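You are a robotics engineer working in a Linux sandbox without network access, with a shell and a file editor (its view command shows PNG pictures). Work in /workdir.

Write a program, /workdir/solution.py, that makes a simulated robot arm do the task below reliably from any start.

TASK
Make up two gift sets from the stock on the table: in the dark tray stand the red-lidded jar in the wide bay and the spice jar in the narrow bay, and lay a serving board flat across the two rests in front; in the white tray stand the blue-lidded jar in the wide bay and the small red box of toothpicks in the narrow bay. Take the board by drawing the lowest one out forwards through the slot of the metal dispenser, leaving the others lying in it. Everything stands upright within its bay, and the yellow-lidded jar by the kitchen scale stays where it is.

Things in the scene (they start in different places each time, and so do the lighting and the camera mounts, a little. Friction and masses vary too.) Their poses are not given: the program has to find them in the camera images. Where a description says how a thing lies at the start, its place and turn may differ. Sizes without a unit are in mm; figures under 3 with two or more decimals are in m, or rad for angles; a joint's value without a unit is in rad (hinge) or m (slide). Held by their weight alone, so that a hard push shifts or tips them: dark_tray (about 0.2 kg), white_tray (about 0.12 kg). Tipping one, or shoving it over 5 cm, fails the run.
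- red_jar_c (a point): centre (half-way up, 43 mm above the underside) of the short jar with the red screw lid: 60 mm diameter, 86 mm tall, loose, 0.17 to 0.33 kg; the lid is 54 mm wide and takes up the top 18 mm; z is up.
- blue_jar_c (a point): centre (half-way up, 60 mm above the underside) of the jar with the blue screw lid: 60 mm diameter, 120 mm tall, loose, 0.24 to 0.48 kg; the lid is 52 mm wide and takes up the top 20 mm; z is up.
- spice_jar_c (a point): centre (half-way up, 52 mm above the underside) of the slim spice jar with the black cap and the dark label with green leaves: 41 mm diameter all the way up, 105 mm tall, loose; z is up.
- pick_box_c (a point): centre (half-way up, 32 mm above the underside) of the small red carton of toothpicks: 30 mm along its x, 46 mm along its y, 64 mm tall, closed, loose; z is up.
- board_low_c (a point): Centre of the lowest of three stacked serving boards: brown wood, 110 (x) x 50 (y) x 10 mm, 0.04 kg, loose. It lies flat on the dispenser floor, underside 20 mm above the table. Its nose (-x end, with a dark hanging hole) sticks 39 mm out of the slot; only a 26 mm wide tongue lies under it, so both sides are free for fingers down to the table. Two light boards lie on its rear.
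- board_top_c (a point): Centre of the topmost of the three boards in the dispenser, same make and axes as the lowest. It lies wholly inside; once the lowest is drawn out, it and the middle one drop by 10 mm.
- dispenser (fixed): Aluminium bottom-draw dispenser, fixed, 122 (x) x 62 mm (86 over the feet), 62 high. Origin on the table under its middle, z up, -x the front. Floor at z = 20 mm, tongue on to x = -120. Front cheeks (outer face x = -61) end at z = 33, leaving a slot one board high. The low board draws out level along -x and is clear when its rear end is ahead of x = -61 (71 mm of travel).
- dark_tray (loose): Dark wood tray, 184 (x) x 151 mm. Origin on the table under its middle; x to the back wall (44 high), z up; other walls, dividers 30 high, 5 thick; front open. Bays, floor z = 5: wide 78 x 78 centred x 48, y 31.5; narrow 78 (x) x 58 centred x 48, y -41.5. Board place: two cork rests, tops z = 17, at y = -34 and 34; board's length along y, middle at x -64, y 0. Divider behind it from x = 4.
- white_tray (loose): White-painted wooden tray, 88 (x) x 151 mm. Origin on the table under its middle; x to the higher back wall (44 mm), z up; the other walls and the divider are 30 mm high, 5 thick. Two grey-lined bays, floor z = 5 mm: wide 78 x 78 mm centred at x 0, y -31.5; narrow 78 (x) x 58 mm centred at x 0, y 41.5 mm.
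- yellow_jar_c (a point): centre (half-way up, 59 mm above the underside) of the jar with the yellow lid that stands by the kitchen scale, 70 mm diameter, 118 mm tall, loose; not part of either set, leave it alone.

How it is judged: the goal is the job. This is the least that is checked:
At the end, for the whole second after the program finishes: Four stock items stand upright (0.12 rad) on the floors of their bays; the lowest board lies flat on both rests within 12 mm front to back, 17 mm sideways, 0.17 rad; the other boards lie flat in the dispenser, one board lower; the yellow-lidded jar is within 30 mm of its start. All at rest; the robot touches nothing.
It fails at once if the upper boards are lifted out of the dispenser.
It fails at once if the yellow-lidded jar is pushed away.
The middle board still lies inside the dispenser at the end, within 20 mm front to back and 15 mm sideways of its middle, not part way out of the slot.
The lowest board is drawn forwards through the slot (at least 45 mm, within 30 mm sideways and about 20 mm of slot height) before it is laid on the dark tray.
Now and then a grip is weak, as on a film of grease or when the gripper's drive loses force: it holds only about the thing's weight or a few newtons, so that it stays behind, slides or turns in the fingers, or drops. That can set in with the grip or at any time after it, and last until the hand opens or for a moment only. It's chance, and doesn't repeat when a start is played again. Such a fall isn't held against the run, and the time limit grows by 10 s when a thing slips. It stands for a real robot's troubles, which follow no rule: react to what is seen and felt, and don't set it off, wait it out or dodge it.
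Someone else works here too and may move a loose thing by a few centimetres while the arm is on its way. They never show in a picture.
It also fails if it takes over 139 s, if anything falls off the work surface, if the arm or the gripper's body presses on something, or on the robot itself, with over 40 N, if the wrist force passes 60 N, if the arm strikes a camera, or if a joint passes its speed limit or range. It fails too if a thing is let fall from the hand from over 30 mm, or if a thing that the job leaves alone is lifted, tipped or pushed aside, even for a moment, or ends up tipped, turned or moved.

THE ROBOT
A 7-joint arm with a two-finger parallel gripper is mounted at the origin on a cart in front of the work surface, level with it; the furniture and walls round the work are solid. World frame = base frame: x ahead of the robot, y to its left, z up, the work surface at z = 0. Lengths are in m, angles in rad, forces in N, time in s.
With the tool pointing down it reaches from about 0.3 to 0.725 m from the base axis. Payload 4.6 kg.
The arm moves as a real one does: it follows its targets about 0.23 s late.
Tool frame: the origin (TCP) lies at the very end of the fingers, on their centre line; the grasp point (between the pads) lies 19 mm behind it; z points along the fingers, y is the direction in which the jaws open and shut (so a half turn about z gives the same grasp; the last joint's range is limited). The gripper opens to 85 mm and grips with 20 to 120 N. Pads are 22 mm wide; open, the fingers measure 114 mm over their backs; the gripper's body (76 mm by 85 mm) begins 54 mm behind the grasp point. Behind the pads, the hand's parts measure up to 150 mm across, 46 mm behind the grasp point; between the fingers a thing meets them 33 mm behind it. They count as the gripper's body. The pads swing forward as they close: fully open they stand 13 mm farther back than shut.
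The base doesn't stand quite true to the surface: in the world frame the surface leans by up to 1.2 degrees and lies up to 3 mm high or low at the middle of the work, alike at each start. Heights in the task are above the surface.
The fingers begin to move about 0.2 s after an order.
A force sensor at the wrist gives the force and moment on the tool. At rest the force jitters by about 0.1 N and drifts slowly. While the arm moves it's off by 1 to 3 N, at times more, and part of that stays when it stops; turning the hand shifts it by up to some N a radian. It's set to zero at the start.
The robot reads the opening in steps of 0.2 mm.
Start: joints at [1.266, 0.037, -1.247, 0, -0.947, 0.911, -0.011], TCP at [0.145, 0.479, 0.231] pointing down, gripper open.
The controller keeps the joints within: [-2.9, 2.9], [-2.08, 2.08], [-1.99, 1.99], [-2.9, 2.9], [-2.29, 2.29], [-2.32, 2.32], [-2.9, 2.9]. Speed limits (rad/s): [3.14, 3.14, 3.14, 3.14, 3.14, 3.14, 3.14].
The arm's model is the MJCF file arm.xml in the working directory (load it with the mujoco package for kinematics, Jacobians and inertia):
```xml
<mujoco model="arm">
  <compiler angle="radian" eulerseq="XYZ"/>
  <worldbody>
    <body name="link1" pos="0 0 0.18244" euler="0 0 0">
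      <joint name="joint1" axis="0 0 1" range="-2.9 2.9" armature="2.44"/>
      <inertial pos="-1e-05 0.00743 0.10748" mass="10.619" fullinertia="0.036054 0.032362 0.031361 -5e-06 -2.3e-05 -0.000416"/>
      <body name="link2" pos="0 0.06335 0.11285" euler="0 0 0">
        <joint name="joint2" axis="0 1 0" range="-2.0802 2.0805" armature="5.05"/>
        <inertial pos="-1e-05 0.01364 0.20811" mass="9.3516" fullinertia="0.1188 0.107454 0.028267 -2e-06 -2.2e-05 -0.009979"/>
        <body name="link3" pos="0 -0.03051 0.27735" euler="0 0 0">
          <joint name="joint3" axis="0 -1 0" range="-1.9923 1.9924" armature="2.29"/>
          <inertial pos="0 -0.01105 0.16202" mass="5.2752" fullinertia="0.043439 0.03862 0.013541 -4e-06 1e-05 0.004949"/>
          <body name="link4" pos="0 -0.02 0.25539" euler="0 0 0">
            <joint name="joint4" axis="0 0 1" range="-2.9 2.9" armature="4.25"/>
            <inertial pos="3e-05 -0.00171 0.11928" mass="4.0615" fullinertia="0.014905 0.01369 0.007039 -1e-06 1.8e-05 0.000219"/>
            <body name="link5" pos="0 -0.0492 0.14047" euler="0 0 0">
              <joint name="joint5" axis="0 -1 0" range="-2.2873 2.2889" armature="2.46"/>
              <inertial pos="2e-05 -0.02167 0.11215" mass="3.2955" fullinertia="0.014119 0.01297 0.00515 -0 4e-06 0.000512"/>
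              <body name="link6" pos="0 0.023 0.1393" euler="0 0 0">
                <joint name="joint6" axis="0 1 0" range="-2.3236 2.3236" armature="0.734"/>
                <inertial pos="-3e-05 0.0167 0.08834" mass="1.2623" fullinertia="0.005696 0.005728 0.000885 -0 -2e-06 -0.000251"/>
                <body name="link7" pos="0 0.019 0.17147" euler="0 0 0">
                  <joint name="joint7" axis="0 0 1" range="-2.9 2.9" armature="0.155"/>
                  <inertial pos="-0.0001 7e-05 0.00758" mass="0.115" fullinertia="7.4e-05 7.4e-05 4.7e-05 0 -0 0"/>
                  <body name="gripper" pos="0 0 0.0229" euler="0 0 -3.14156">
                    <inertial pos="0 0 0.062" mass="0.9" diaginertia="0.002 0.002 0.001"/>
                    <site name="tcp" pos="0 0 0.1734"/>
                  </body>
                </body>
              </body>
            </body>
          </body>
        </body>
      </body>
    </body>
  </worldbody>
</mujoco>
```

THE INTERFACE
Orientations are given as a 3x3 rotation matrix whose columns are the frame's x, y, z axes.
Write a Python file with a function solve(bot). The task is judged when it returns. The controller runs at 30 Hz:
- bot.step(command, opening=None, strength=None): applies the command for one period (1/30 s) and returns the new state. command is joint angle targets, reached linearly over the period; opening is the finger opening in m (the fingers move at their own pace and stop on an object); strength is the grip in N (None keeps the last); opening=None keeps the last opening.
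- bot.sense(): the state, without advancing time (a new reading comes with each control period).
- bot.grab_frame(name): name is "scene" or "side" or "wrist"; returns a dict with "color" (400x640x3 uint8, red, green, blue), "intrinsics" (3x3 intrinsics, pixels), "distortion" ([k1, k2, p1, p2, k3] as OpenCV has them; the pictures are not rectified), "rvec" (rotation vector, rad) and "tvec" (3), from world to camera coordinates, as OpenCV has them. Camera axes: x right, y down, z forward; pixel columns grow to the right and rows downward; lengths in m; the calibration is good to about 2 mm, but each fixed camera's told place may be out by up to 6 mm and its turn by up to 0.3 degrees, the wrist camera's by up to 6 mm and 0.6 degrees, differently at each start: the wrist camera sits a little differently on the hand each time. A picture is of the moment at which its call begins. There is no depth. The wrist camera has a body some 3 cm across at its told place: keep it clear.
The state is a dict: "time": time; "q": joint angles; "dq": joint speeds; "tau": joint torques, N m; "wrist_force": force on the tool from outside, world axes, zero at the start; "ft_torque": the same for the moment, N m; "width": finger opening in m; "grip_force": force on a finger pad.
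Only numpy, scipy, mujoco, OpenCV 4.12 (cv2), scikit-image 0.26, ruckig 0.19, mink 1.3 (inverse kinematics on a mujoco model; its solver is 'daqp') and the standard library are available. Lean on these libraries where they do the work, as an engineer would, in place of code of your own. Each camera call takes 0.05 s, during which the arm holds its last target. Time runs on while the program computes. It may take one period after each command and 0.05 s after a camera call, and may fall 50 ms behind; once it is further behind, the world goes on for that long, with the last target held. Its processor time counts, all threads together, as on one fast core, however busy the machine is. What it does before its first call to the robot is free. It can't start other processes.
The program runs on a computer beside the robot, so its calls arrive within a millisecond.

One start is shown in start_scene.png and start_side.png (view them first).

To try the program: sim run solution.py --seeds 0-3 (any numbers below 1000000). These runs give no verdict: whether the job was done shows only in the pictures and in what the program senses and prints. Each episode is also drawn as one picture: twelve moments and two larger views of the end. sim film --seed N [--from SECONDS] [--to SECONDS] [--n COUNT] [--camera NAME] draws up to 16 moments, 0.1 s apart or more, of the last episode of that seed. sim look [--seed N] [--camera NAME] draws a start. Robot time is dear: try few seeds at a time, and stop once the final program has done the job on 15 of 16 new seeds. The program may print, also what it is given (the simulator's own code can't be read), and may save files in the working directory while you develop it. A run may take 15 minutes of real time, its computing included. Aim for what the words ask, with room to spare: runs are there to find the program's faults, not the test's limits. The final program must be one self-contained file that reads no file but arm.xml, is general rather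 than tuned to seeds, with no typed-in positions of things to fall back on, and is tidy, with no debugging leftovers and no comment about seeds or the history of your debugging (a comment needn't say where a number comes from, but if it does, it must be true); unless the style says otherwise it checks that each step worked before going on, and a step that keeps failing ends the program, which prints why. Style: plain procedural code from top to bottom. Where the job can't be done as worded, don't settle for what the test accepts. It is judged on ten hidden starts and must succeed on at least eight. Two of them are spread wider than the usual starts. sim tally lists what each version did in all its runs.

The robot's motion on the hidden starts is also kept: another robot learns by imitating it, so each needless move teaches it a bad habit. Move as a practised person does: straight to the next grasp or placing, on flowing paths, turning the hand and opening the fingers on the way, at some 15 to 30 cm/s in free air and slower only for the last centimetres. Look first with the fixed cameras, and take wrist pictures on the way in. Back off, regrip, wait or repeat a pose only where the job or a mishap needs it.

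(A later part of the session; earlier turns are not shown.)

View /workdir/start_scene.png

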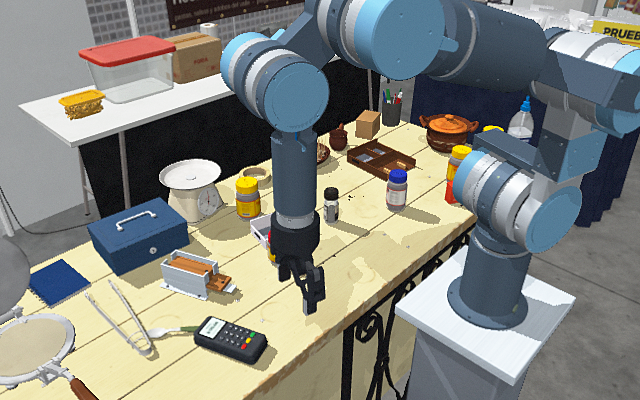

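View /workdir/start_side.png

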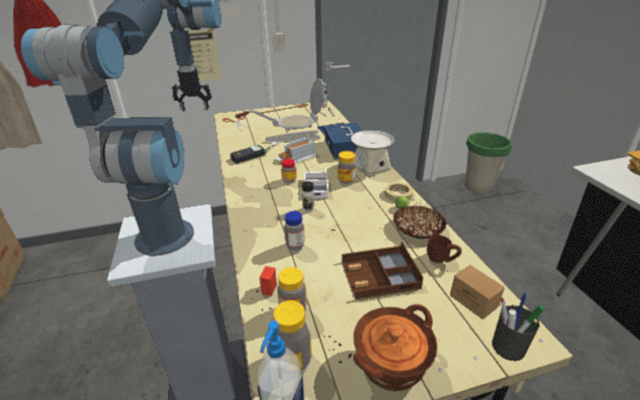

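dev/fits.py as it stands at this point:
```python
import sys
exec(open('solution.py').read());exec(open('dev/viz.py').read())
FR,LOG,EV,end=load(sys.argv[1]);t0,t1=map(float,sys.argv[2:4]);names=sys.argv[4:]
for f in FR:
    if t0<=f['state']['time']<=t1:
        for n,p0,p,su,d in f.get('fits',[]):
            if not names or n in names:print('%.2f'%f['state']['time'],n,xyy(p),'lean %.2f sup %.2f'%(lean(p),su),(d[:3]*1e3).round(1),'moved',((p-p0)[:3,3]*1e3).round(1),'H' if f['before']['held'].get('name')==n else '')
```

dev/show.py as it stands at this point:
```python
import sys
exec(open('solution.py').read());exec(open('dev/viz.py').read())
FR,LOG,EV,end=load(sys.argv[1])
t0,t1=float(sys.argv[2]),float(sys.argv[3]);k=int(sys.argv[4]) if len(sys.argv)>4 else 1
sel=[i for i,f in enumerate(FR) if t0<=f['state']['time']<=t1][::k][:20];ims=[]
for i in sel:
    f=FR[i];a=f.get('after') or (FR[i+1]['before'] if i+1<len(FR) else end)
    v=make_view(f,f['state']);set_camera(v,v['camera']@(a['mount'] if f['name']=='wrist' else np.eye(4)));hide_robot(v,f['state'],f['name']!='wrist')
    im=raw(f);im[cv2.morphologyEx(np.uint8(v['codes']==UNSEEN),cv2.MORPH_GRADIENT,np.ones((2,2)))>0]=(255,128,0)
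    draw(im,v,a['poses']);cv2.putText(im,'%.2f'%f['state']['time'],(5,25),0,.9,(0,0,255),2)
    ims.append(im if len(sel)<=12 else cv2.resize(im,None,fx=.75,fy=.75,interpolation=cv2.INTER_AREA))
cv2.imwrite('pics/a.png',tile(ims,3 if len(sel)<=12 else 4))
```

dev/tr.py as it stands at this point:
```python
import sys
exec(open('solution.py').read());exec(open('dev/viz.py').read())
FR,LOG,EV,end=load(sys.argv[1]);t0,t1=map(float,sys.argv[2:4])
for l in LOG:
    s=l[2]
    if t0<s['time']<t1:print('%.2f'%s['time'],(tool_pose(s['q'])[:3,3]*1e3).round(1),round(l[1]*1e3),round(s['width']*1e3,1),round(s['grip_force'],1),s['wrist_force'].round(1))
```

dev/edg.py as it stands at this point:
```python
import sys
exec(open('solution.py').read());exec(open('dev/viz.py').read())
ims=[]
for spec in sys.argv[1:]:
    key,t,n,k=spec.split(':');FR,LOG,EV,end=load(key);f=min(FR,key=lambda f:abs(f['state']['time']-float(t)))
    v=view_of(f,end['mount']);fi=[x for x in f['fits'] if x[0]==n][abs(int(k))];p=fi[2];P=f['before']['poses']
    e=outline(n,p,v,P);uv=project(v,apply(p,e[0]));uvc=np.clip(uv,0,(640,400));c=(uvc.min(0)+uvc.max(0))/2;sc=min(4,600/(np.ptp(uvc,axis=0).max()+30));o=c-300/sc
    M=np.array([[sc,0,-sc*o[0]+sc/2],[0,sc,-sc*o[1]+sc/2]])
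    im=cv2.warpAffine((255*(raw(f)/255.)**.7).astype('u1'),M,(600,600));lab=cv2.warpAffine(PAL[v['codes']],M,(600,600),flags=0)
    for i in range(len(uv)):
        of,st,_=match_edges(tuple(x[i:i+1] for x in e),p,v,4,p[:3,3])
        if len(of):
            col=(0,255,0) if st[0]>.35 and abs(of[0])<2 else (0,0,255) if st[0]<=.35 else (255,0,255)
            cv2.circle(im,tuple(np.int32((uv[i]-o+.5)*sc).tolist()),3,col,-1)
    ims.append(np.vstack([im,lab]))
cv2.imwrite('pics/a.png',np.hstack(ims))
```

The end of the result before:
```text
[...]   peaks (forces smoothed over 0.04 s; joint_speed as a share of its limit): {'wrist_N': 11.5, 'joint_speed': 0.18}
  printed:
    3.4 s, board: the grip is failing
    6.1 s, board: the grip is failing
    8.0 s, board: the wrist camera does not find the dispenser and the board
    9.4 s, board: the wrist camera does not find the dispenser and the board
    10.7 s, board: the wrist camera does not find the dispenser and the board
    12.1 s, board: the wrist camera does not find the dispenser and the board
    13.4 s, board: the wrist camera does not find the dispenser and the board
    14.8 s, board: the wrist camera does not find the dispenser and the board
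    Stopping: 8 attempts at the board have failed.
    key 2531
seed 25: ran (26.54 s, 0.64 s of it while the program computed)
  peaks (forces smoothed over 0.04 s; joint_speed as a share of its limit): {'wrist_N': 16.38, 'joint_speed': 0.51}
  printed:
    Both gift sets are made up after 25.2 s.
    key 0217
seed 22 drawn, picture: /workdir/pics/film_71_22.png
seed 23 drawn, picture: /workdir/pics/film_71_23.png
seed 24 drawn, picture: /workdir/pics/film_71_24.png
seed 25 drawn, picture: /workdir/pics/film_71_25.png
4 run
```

```bash
cd /workdir && python dev/fits.py 2531 0 8.2 board dispenser | cut -c1-110 | awk '!s[$1 $2 $9]++' | head -90; python dev/show.py 2531 1.4 8.2 1; python dev/tr.py 2531 2.8 4.3 | awk 'NR%2'; python - <<'E'
import pickle
EV=pickle.load(open('data/run_sabF.pkl','rb'))[2];print('\n'.join(EV[:24]))
E
```

View /workdir/pics/a.png

View /workdir/pics/film_67_12.png

```text
1.22 board [586.5 255.7  20.   43. ] lean 0.00 sup 0.70 [0.5 2.  0. ] moved [-7.2 -7.   0. ] 
1.22 board [536.4 210.1  20.   42.9] lean 0.00 sup 0.09 [1.6 1.5 0. ] moved [ 1.2  2.  -0. ] 
1.57 dispenser [626.7 285.1   0.   42.1] lean 0.00 sup 0.55 [0.4 0.4 0. ] moved [-0.  -8.2  0. ] 
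1.57 dispenser [627.  285.3   0.   42. ] lean 0.00 sup 0.64 [0.4 0.4 0. ] moved [ 1.   0.2 -0. ] 
1.57 board [589.6 254.2  20.   42. ] lean 0.00 sup 0.71 [0.4 1.  0. ] moved [-3.9 -0.9 -0. ] 
1.57 board [577.1 243.1  20.   41.9] lean 0.00 sup 0.51 [0.9 0.9 0. ] moved [ 7.3  9.4 -0. ] 
1.92 dispenser [627.2 286.4   0.   41.4] lean 0.00 sup 0.74 [0.2 0.3 0. ] moved [0.2 1.1 0. ] 
1.92 board [590.7 255.5  20.   41.4] lean 0.00 sup 0.76 [0.5 0.8 0. ] moved [ 1.2 -0.3  0. ] 
2.27 dispenser [627.2 287.9   0.   41.8] lean 0.00 sup 0.65 [0.3 0.3 0. ] moved [-0.   1.6  0. ] 
2.27 board [591.3 256.4  20.   41.8] lean 0.00 sup 0.87 [0.5 0.7 0. ] moved [ 0.5 -0.3 -0. ] 
2.62 dispenser [628.1 287.1   0.   41.2] lean 0.00 sup 0.76 [0.2 0.2 0. ] moved [ 0.9 -0.8  0. ] 
2.62 board [591.6 256.3  20.   41.2] lean 0.00 sup 0.81 [0.5 0.7 0. ] moved [-0.3  0.3  0. ] 
3.38 board [591.4 256.2  19.8  41.2] lean 0.00 sup 0.00 [0.4 1.  0. ] moved [-0.1 -0.1 -0. ] H
3.60 board [585.9 251.1  19.9  41.2] lean 0.00 sup 0.00 [0.2 0.2 0.2] moved [ 0. -0.  0.] H
3.98 board [590.2 255.2  20.   41.2] lean 0.00 sup 0.80 [0.3 0.6 0. ] moved [2.8 3.  0. ] 
4.27 dispenser [628.2 286.6   0.   40.9] lean 0.00 sup 0.60 [0.2 0.3 0. ] moved [ 0.1 -0.5  0. ] 
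4.27 board [590.5 255.   20.   41.2] lean 0.00 sup 0.90 [0.4 0.6 0. ] moved [ 0.2 -0.1  0. ] 
4.62 dispenser [628.2 286.7   0.   41. ] lean 0.00 sup 0.55 [0.2 0.2 0. ] moved [ 0.2 -0.4  0. ] 
4.62 dispenser [628.1 286.2   0.   40.4] lean 0.00 sup 0.52 [0.2 0.2 0. ] moved [14.   6.1  0. ] 
4.62 board [590.5 255.   20.   41.2] lean 0.00 sup 0.73 [0.5 0.8 0. ] moved [ 0. -0.  0.] 
4.97 dispenser [628.  286.9   0.   41.2] lean 0.00 sup 0.61 [0.2 0.2 0. ] moved [-0.  -0.2  0. ] 
4.97 board [590.2 255.   20.   41.2] lean 0.00 sup 0.71 [0.5 0.7 0. ] moved [-0.  -0.1  0. ] 
5.32 dispenser [628.  286.9   0.   41.1] lean 0.00 sup 0.60 [0.2 0.2 0. ] moved [-0. -0.  0.] 
5.32 board [590.1 255.1  20.   41.2] lean 0.00 sup 0.57 [0.4 0.7 0. ] moved [-0.1  0.1 -0. ] 
5.90 board [590.4 255.1  20.   41.2] lean 0.00 sup 0.00 [0.4 1.  0. ] moved [0.1 0.1 0. ] H
6.32 board [566.5 233.7  20.1  41.2] lean 0.00 sup 0.94 [0.2 0.2 0.2] moved [ 0.1 -0.  -0. ] H
6.70 board [563.1 230.6  20.2  41.2] lean 0.00 sup 0.87 [0.4 0.5 0. ] moved [-0.8 -1.   0. ] 
6.98 dispenser [629.2 284.6   0.   38.1] lean 0.00 sup 0.43 [0.3 0.3 0. ] moved [ 1.2 -2.3  0. ] 
6.98 board [563.1 230.6  20.2  41.1] lean 0.00 sup 0.97 [0.4 0.5 0. ] moved [-0.  0.  0.] 
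7.33 dispenser [629.2 284.5   0.   37.9] lean 0.00 sup 0.57 [0.3 0.3 0. ] moved [ 1.1 -2.5  0. ] 
7.33 dispenser [580.  243.8   0.   41. ] lean 0.00 sup 0.13 [0.5 0.4 0. ] moved [ 1.  -1.2  0. ] 
7.33 board [562.9 230.7  20.2  41.1] lean 0.00 sup 0.85 [0.6 0.5 0. ] moved [-0.2  0.1  0. ] 
7.68 dispenser [629.2 284.4   0.   37.8] lean 0.00 sup 0.58 [0.3 0.3 0. ] moved [ 1.2 -2.5  0. ] 
7.68 board [562.8 230.7  20.   41.1] lean 0.00 sup 0.88 [0.5 0.6 0. ] moved [-0.  0.  0.] 
8.03 dispenser [629.1 284.5   0.   38. ] lean 0.00 sup 0.53 [0.3 0.3 0. ] moved [ 1.1 -2.4  0. ] 
8.03 dispenser [588.9 251.6   0.   40.7] lean 0.00 sup 0.16 [0.7 0.6 0. ] moved [ 2.9 -0.3  0. ] 
8.03 board [562.8 230.7  20.   41.1] lean 0.00 sup 0.82 [0.6 0.6 0. ] moved [ 0. -0.  0.] 
8.08 board [562.8 230.9  20.   41. ] lean 0.00 sup 0.79 [0.5 0.6 0. ] moved [-0.   0.2  0. ] 
8.08 board [538.  208.6  20.   41.2] lean 0.00 sup 0.49 [0.6 0.6 0. ] moved [4.1 4.  0. ] 
2.83 [559.6 229.1  13.3] 40 70.0 0.0 [ 0.2  1.1 -1.1]
2.90 [559.8 229.1  12. ] 40 70.0 0.0 [-0.4  0.7 -0.2]
2.97 [560.1 229.1  11.8] 40 70.0 0.0 [-0.   0.8  0.2]
3.28 [560.3 228.9  11.6] 40 49.5 22.2 [0.9 1.2 0.1]
3.35 [560.3 228.9  11.5] 40 49.7 16.8 [ 0.   0.9 -0.2]
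3.47 [559.5 228.   11.3] 40 50.0 3.0 [ 0.3  0.8 -0. ]
3.53 [557.6 226.3  11.4] 40 50.0 2.7 [ 0.3  0.3 -0.3]
3.60 [554.6 223.7  11.5] 40 50.0 2.5 [0.2 0.4 0.2]
3.72 [551.  220.4  11.7] 72 50.0 2.2 [-0.1  1.  -0.1]
3.78 [550.4 219.9  11.7] 72 50.0 2.1 [-0.1  0.9 -0.1]
3.85 [550.3 219.8  11.7] 72 50.0 2.4 [-0.   1.2  0.2]
3.92 [550.2 219.7  11.7] 72 53.5 0.0 [-0.1  0.9  0. ]
3.98 [550.1 219.7  11.6] 70 63.0 0.0 [-0.1  0.9 -0.3]
4.10 [550.1 219.7  11.7] 70 71.4 0.0 [ 0.1  0.8 -0.4]
4.17 [550.  219.6  12.5] 70 70.5 0.0 [-0.4  0.9 -0.8]
4.23 [549.4 219.4  16.2] 70 70.0 0.0 [ 0.2  0.7 -0.9]
travel['spice_jar', ('spice_jar',)] 0.00-2.38 
close_on['spice_jar'] 2.38-2.96 
travel['spice_jar'] 2.96-5.64 
relocate['spice_jar'] 8.31-9.03 
recover['spice_jar'] 8.28-9.03 
travel['spice_jar', ('spice_jar',)] 9.03-11.86 
close_on['spice_jar'] 11.86-12.29 
travel['spice_jar'] 12.29-14.56 
travel['spice_jar', ('spice_jar',)] 14.99-16.39 
close_on['spice_jar'] 16.39-16.82 
travel['spice_jar'] 16.82-17.91 
travel['spice_jar', ('spice_jar',)] 18.34-19.39 
close_on['spice_jar'] 19.39-19.82 
travel['spice_jar'] 19.82-20.09 
travel['spice_jar', ('spice_jar',)] 20.52-21.57 
close_on['spice_jar'] 21.57-22.01 
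travel['spice_jar'] 22.01-22.27 
travel['spice_jar', ('spice_jar',)] 22.71-23.76 
close_on['spice_jar'] 23.76-24.19 
travel['spice_jar'] 24.19-24.46 
travel['spice_jar', ('spice_jar',)] 24.89-25.94 
close_on['spice_jar'] 25.94-26.38 
travel['spice_jar'] 26.38-26.64 
travel['spice_jar', ('spice_jar',)] 27.07-28.12
```

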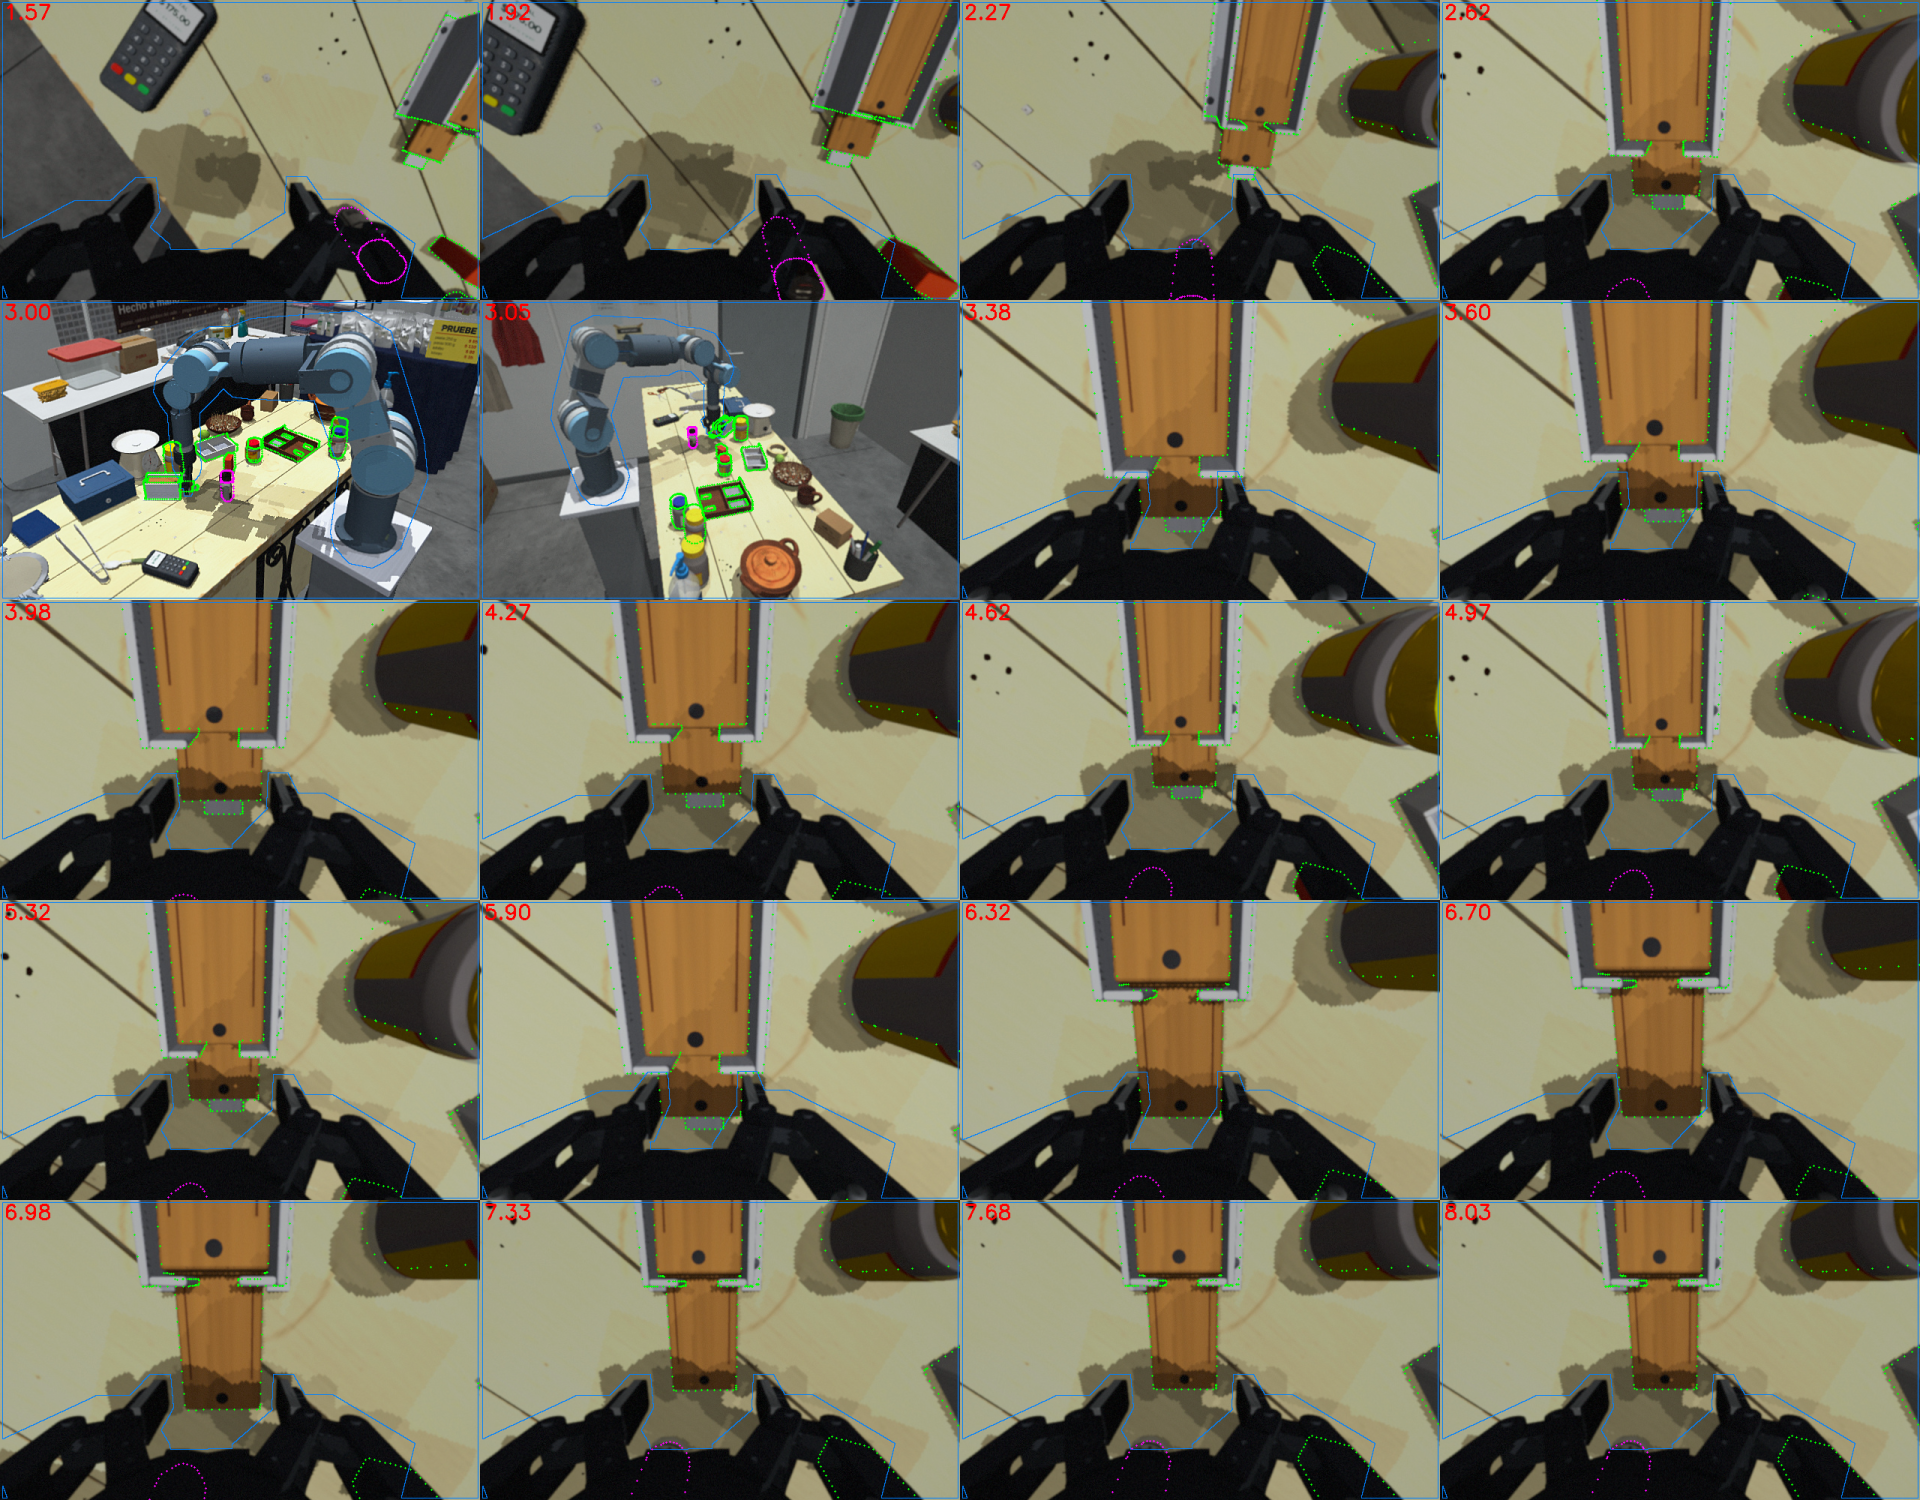

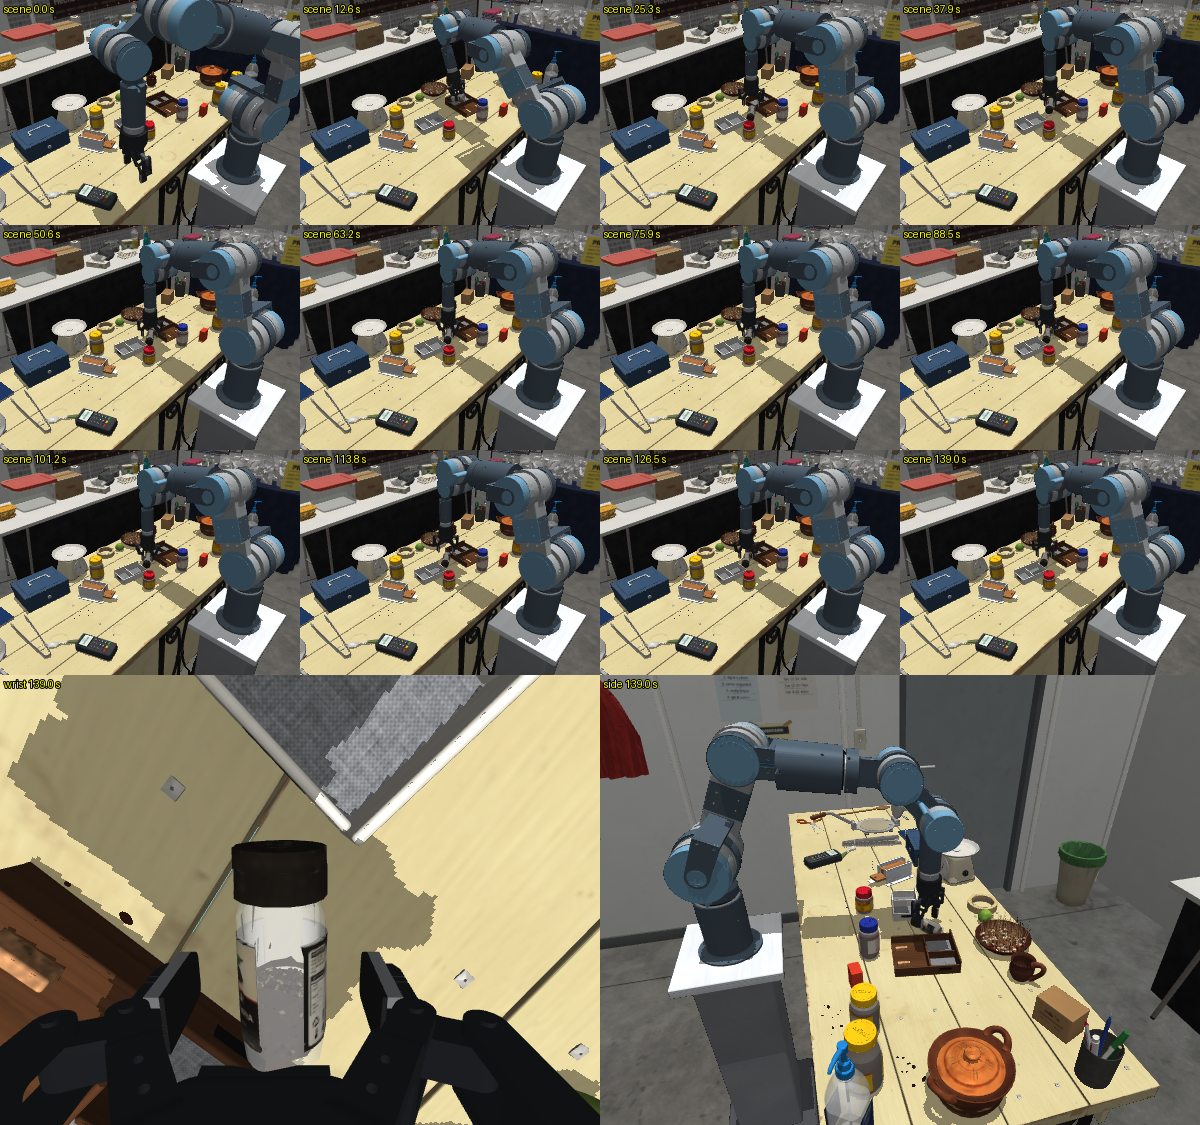

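```bash
cd /workdir && python dev/edg.py 2531:2.27:dispenser:0 2531:4.62:dispenser:0 2531:7.68:dispenser:0; cp pics/a.png pics/b.png;  python dev/edg.py 0217:1.5:dispenser:0 4146:1.5:dispenser:0 9884:1.5:dispenser:0
```

View /workdir/pics/b.png

```text
Traceback (most recent call last):
  File "/workdir/dev/edg.py", line 6, in <module>
    v=view_of(f,end['mount']);fi=[x for x in f['fits'] if x[0]==n][abs(int(k))];p=fi[2];P=f['before']['poses']
                                             ~^^^^^^^^
KeyError: 'fits'
```

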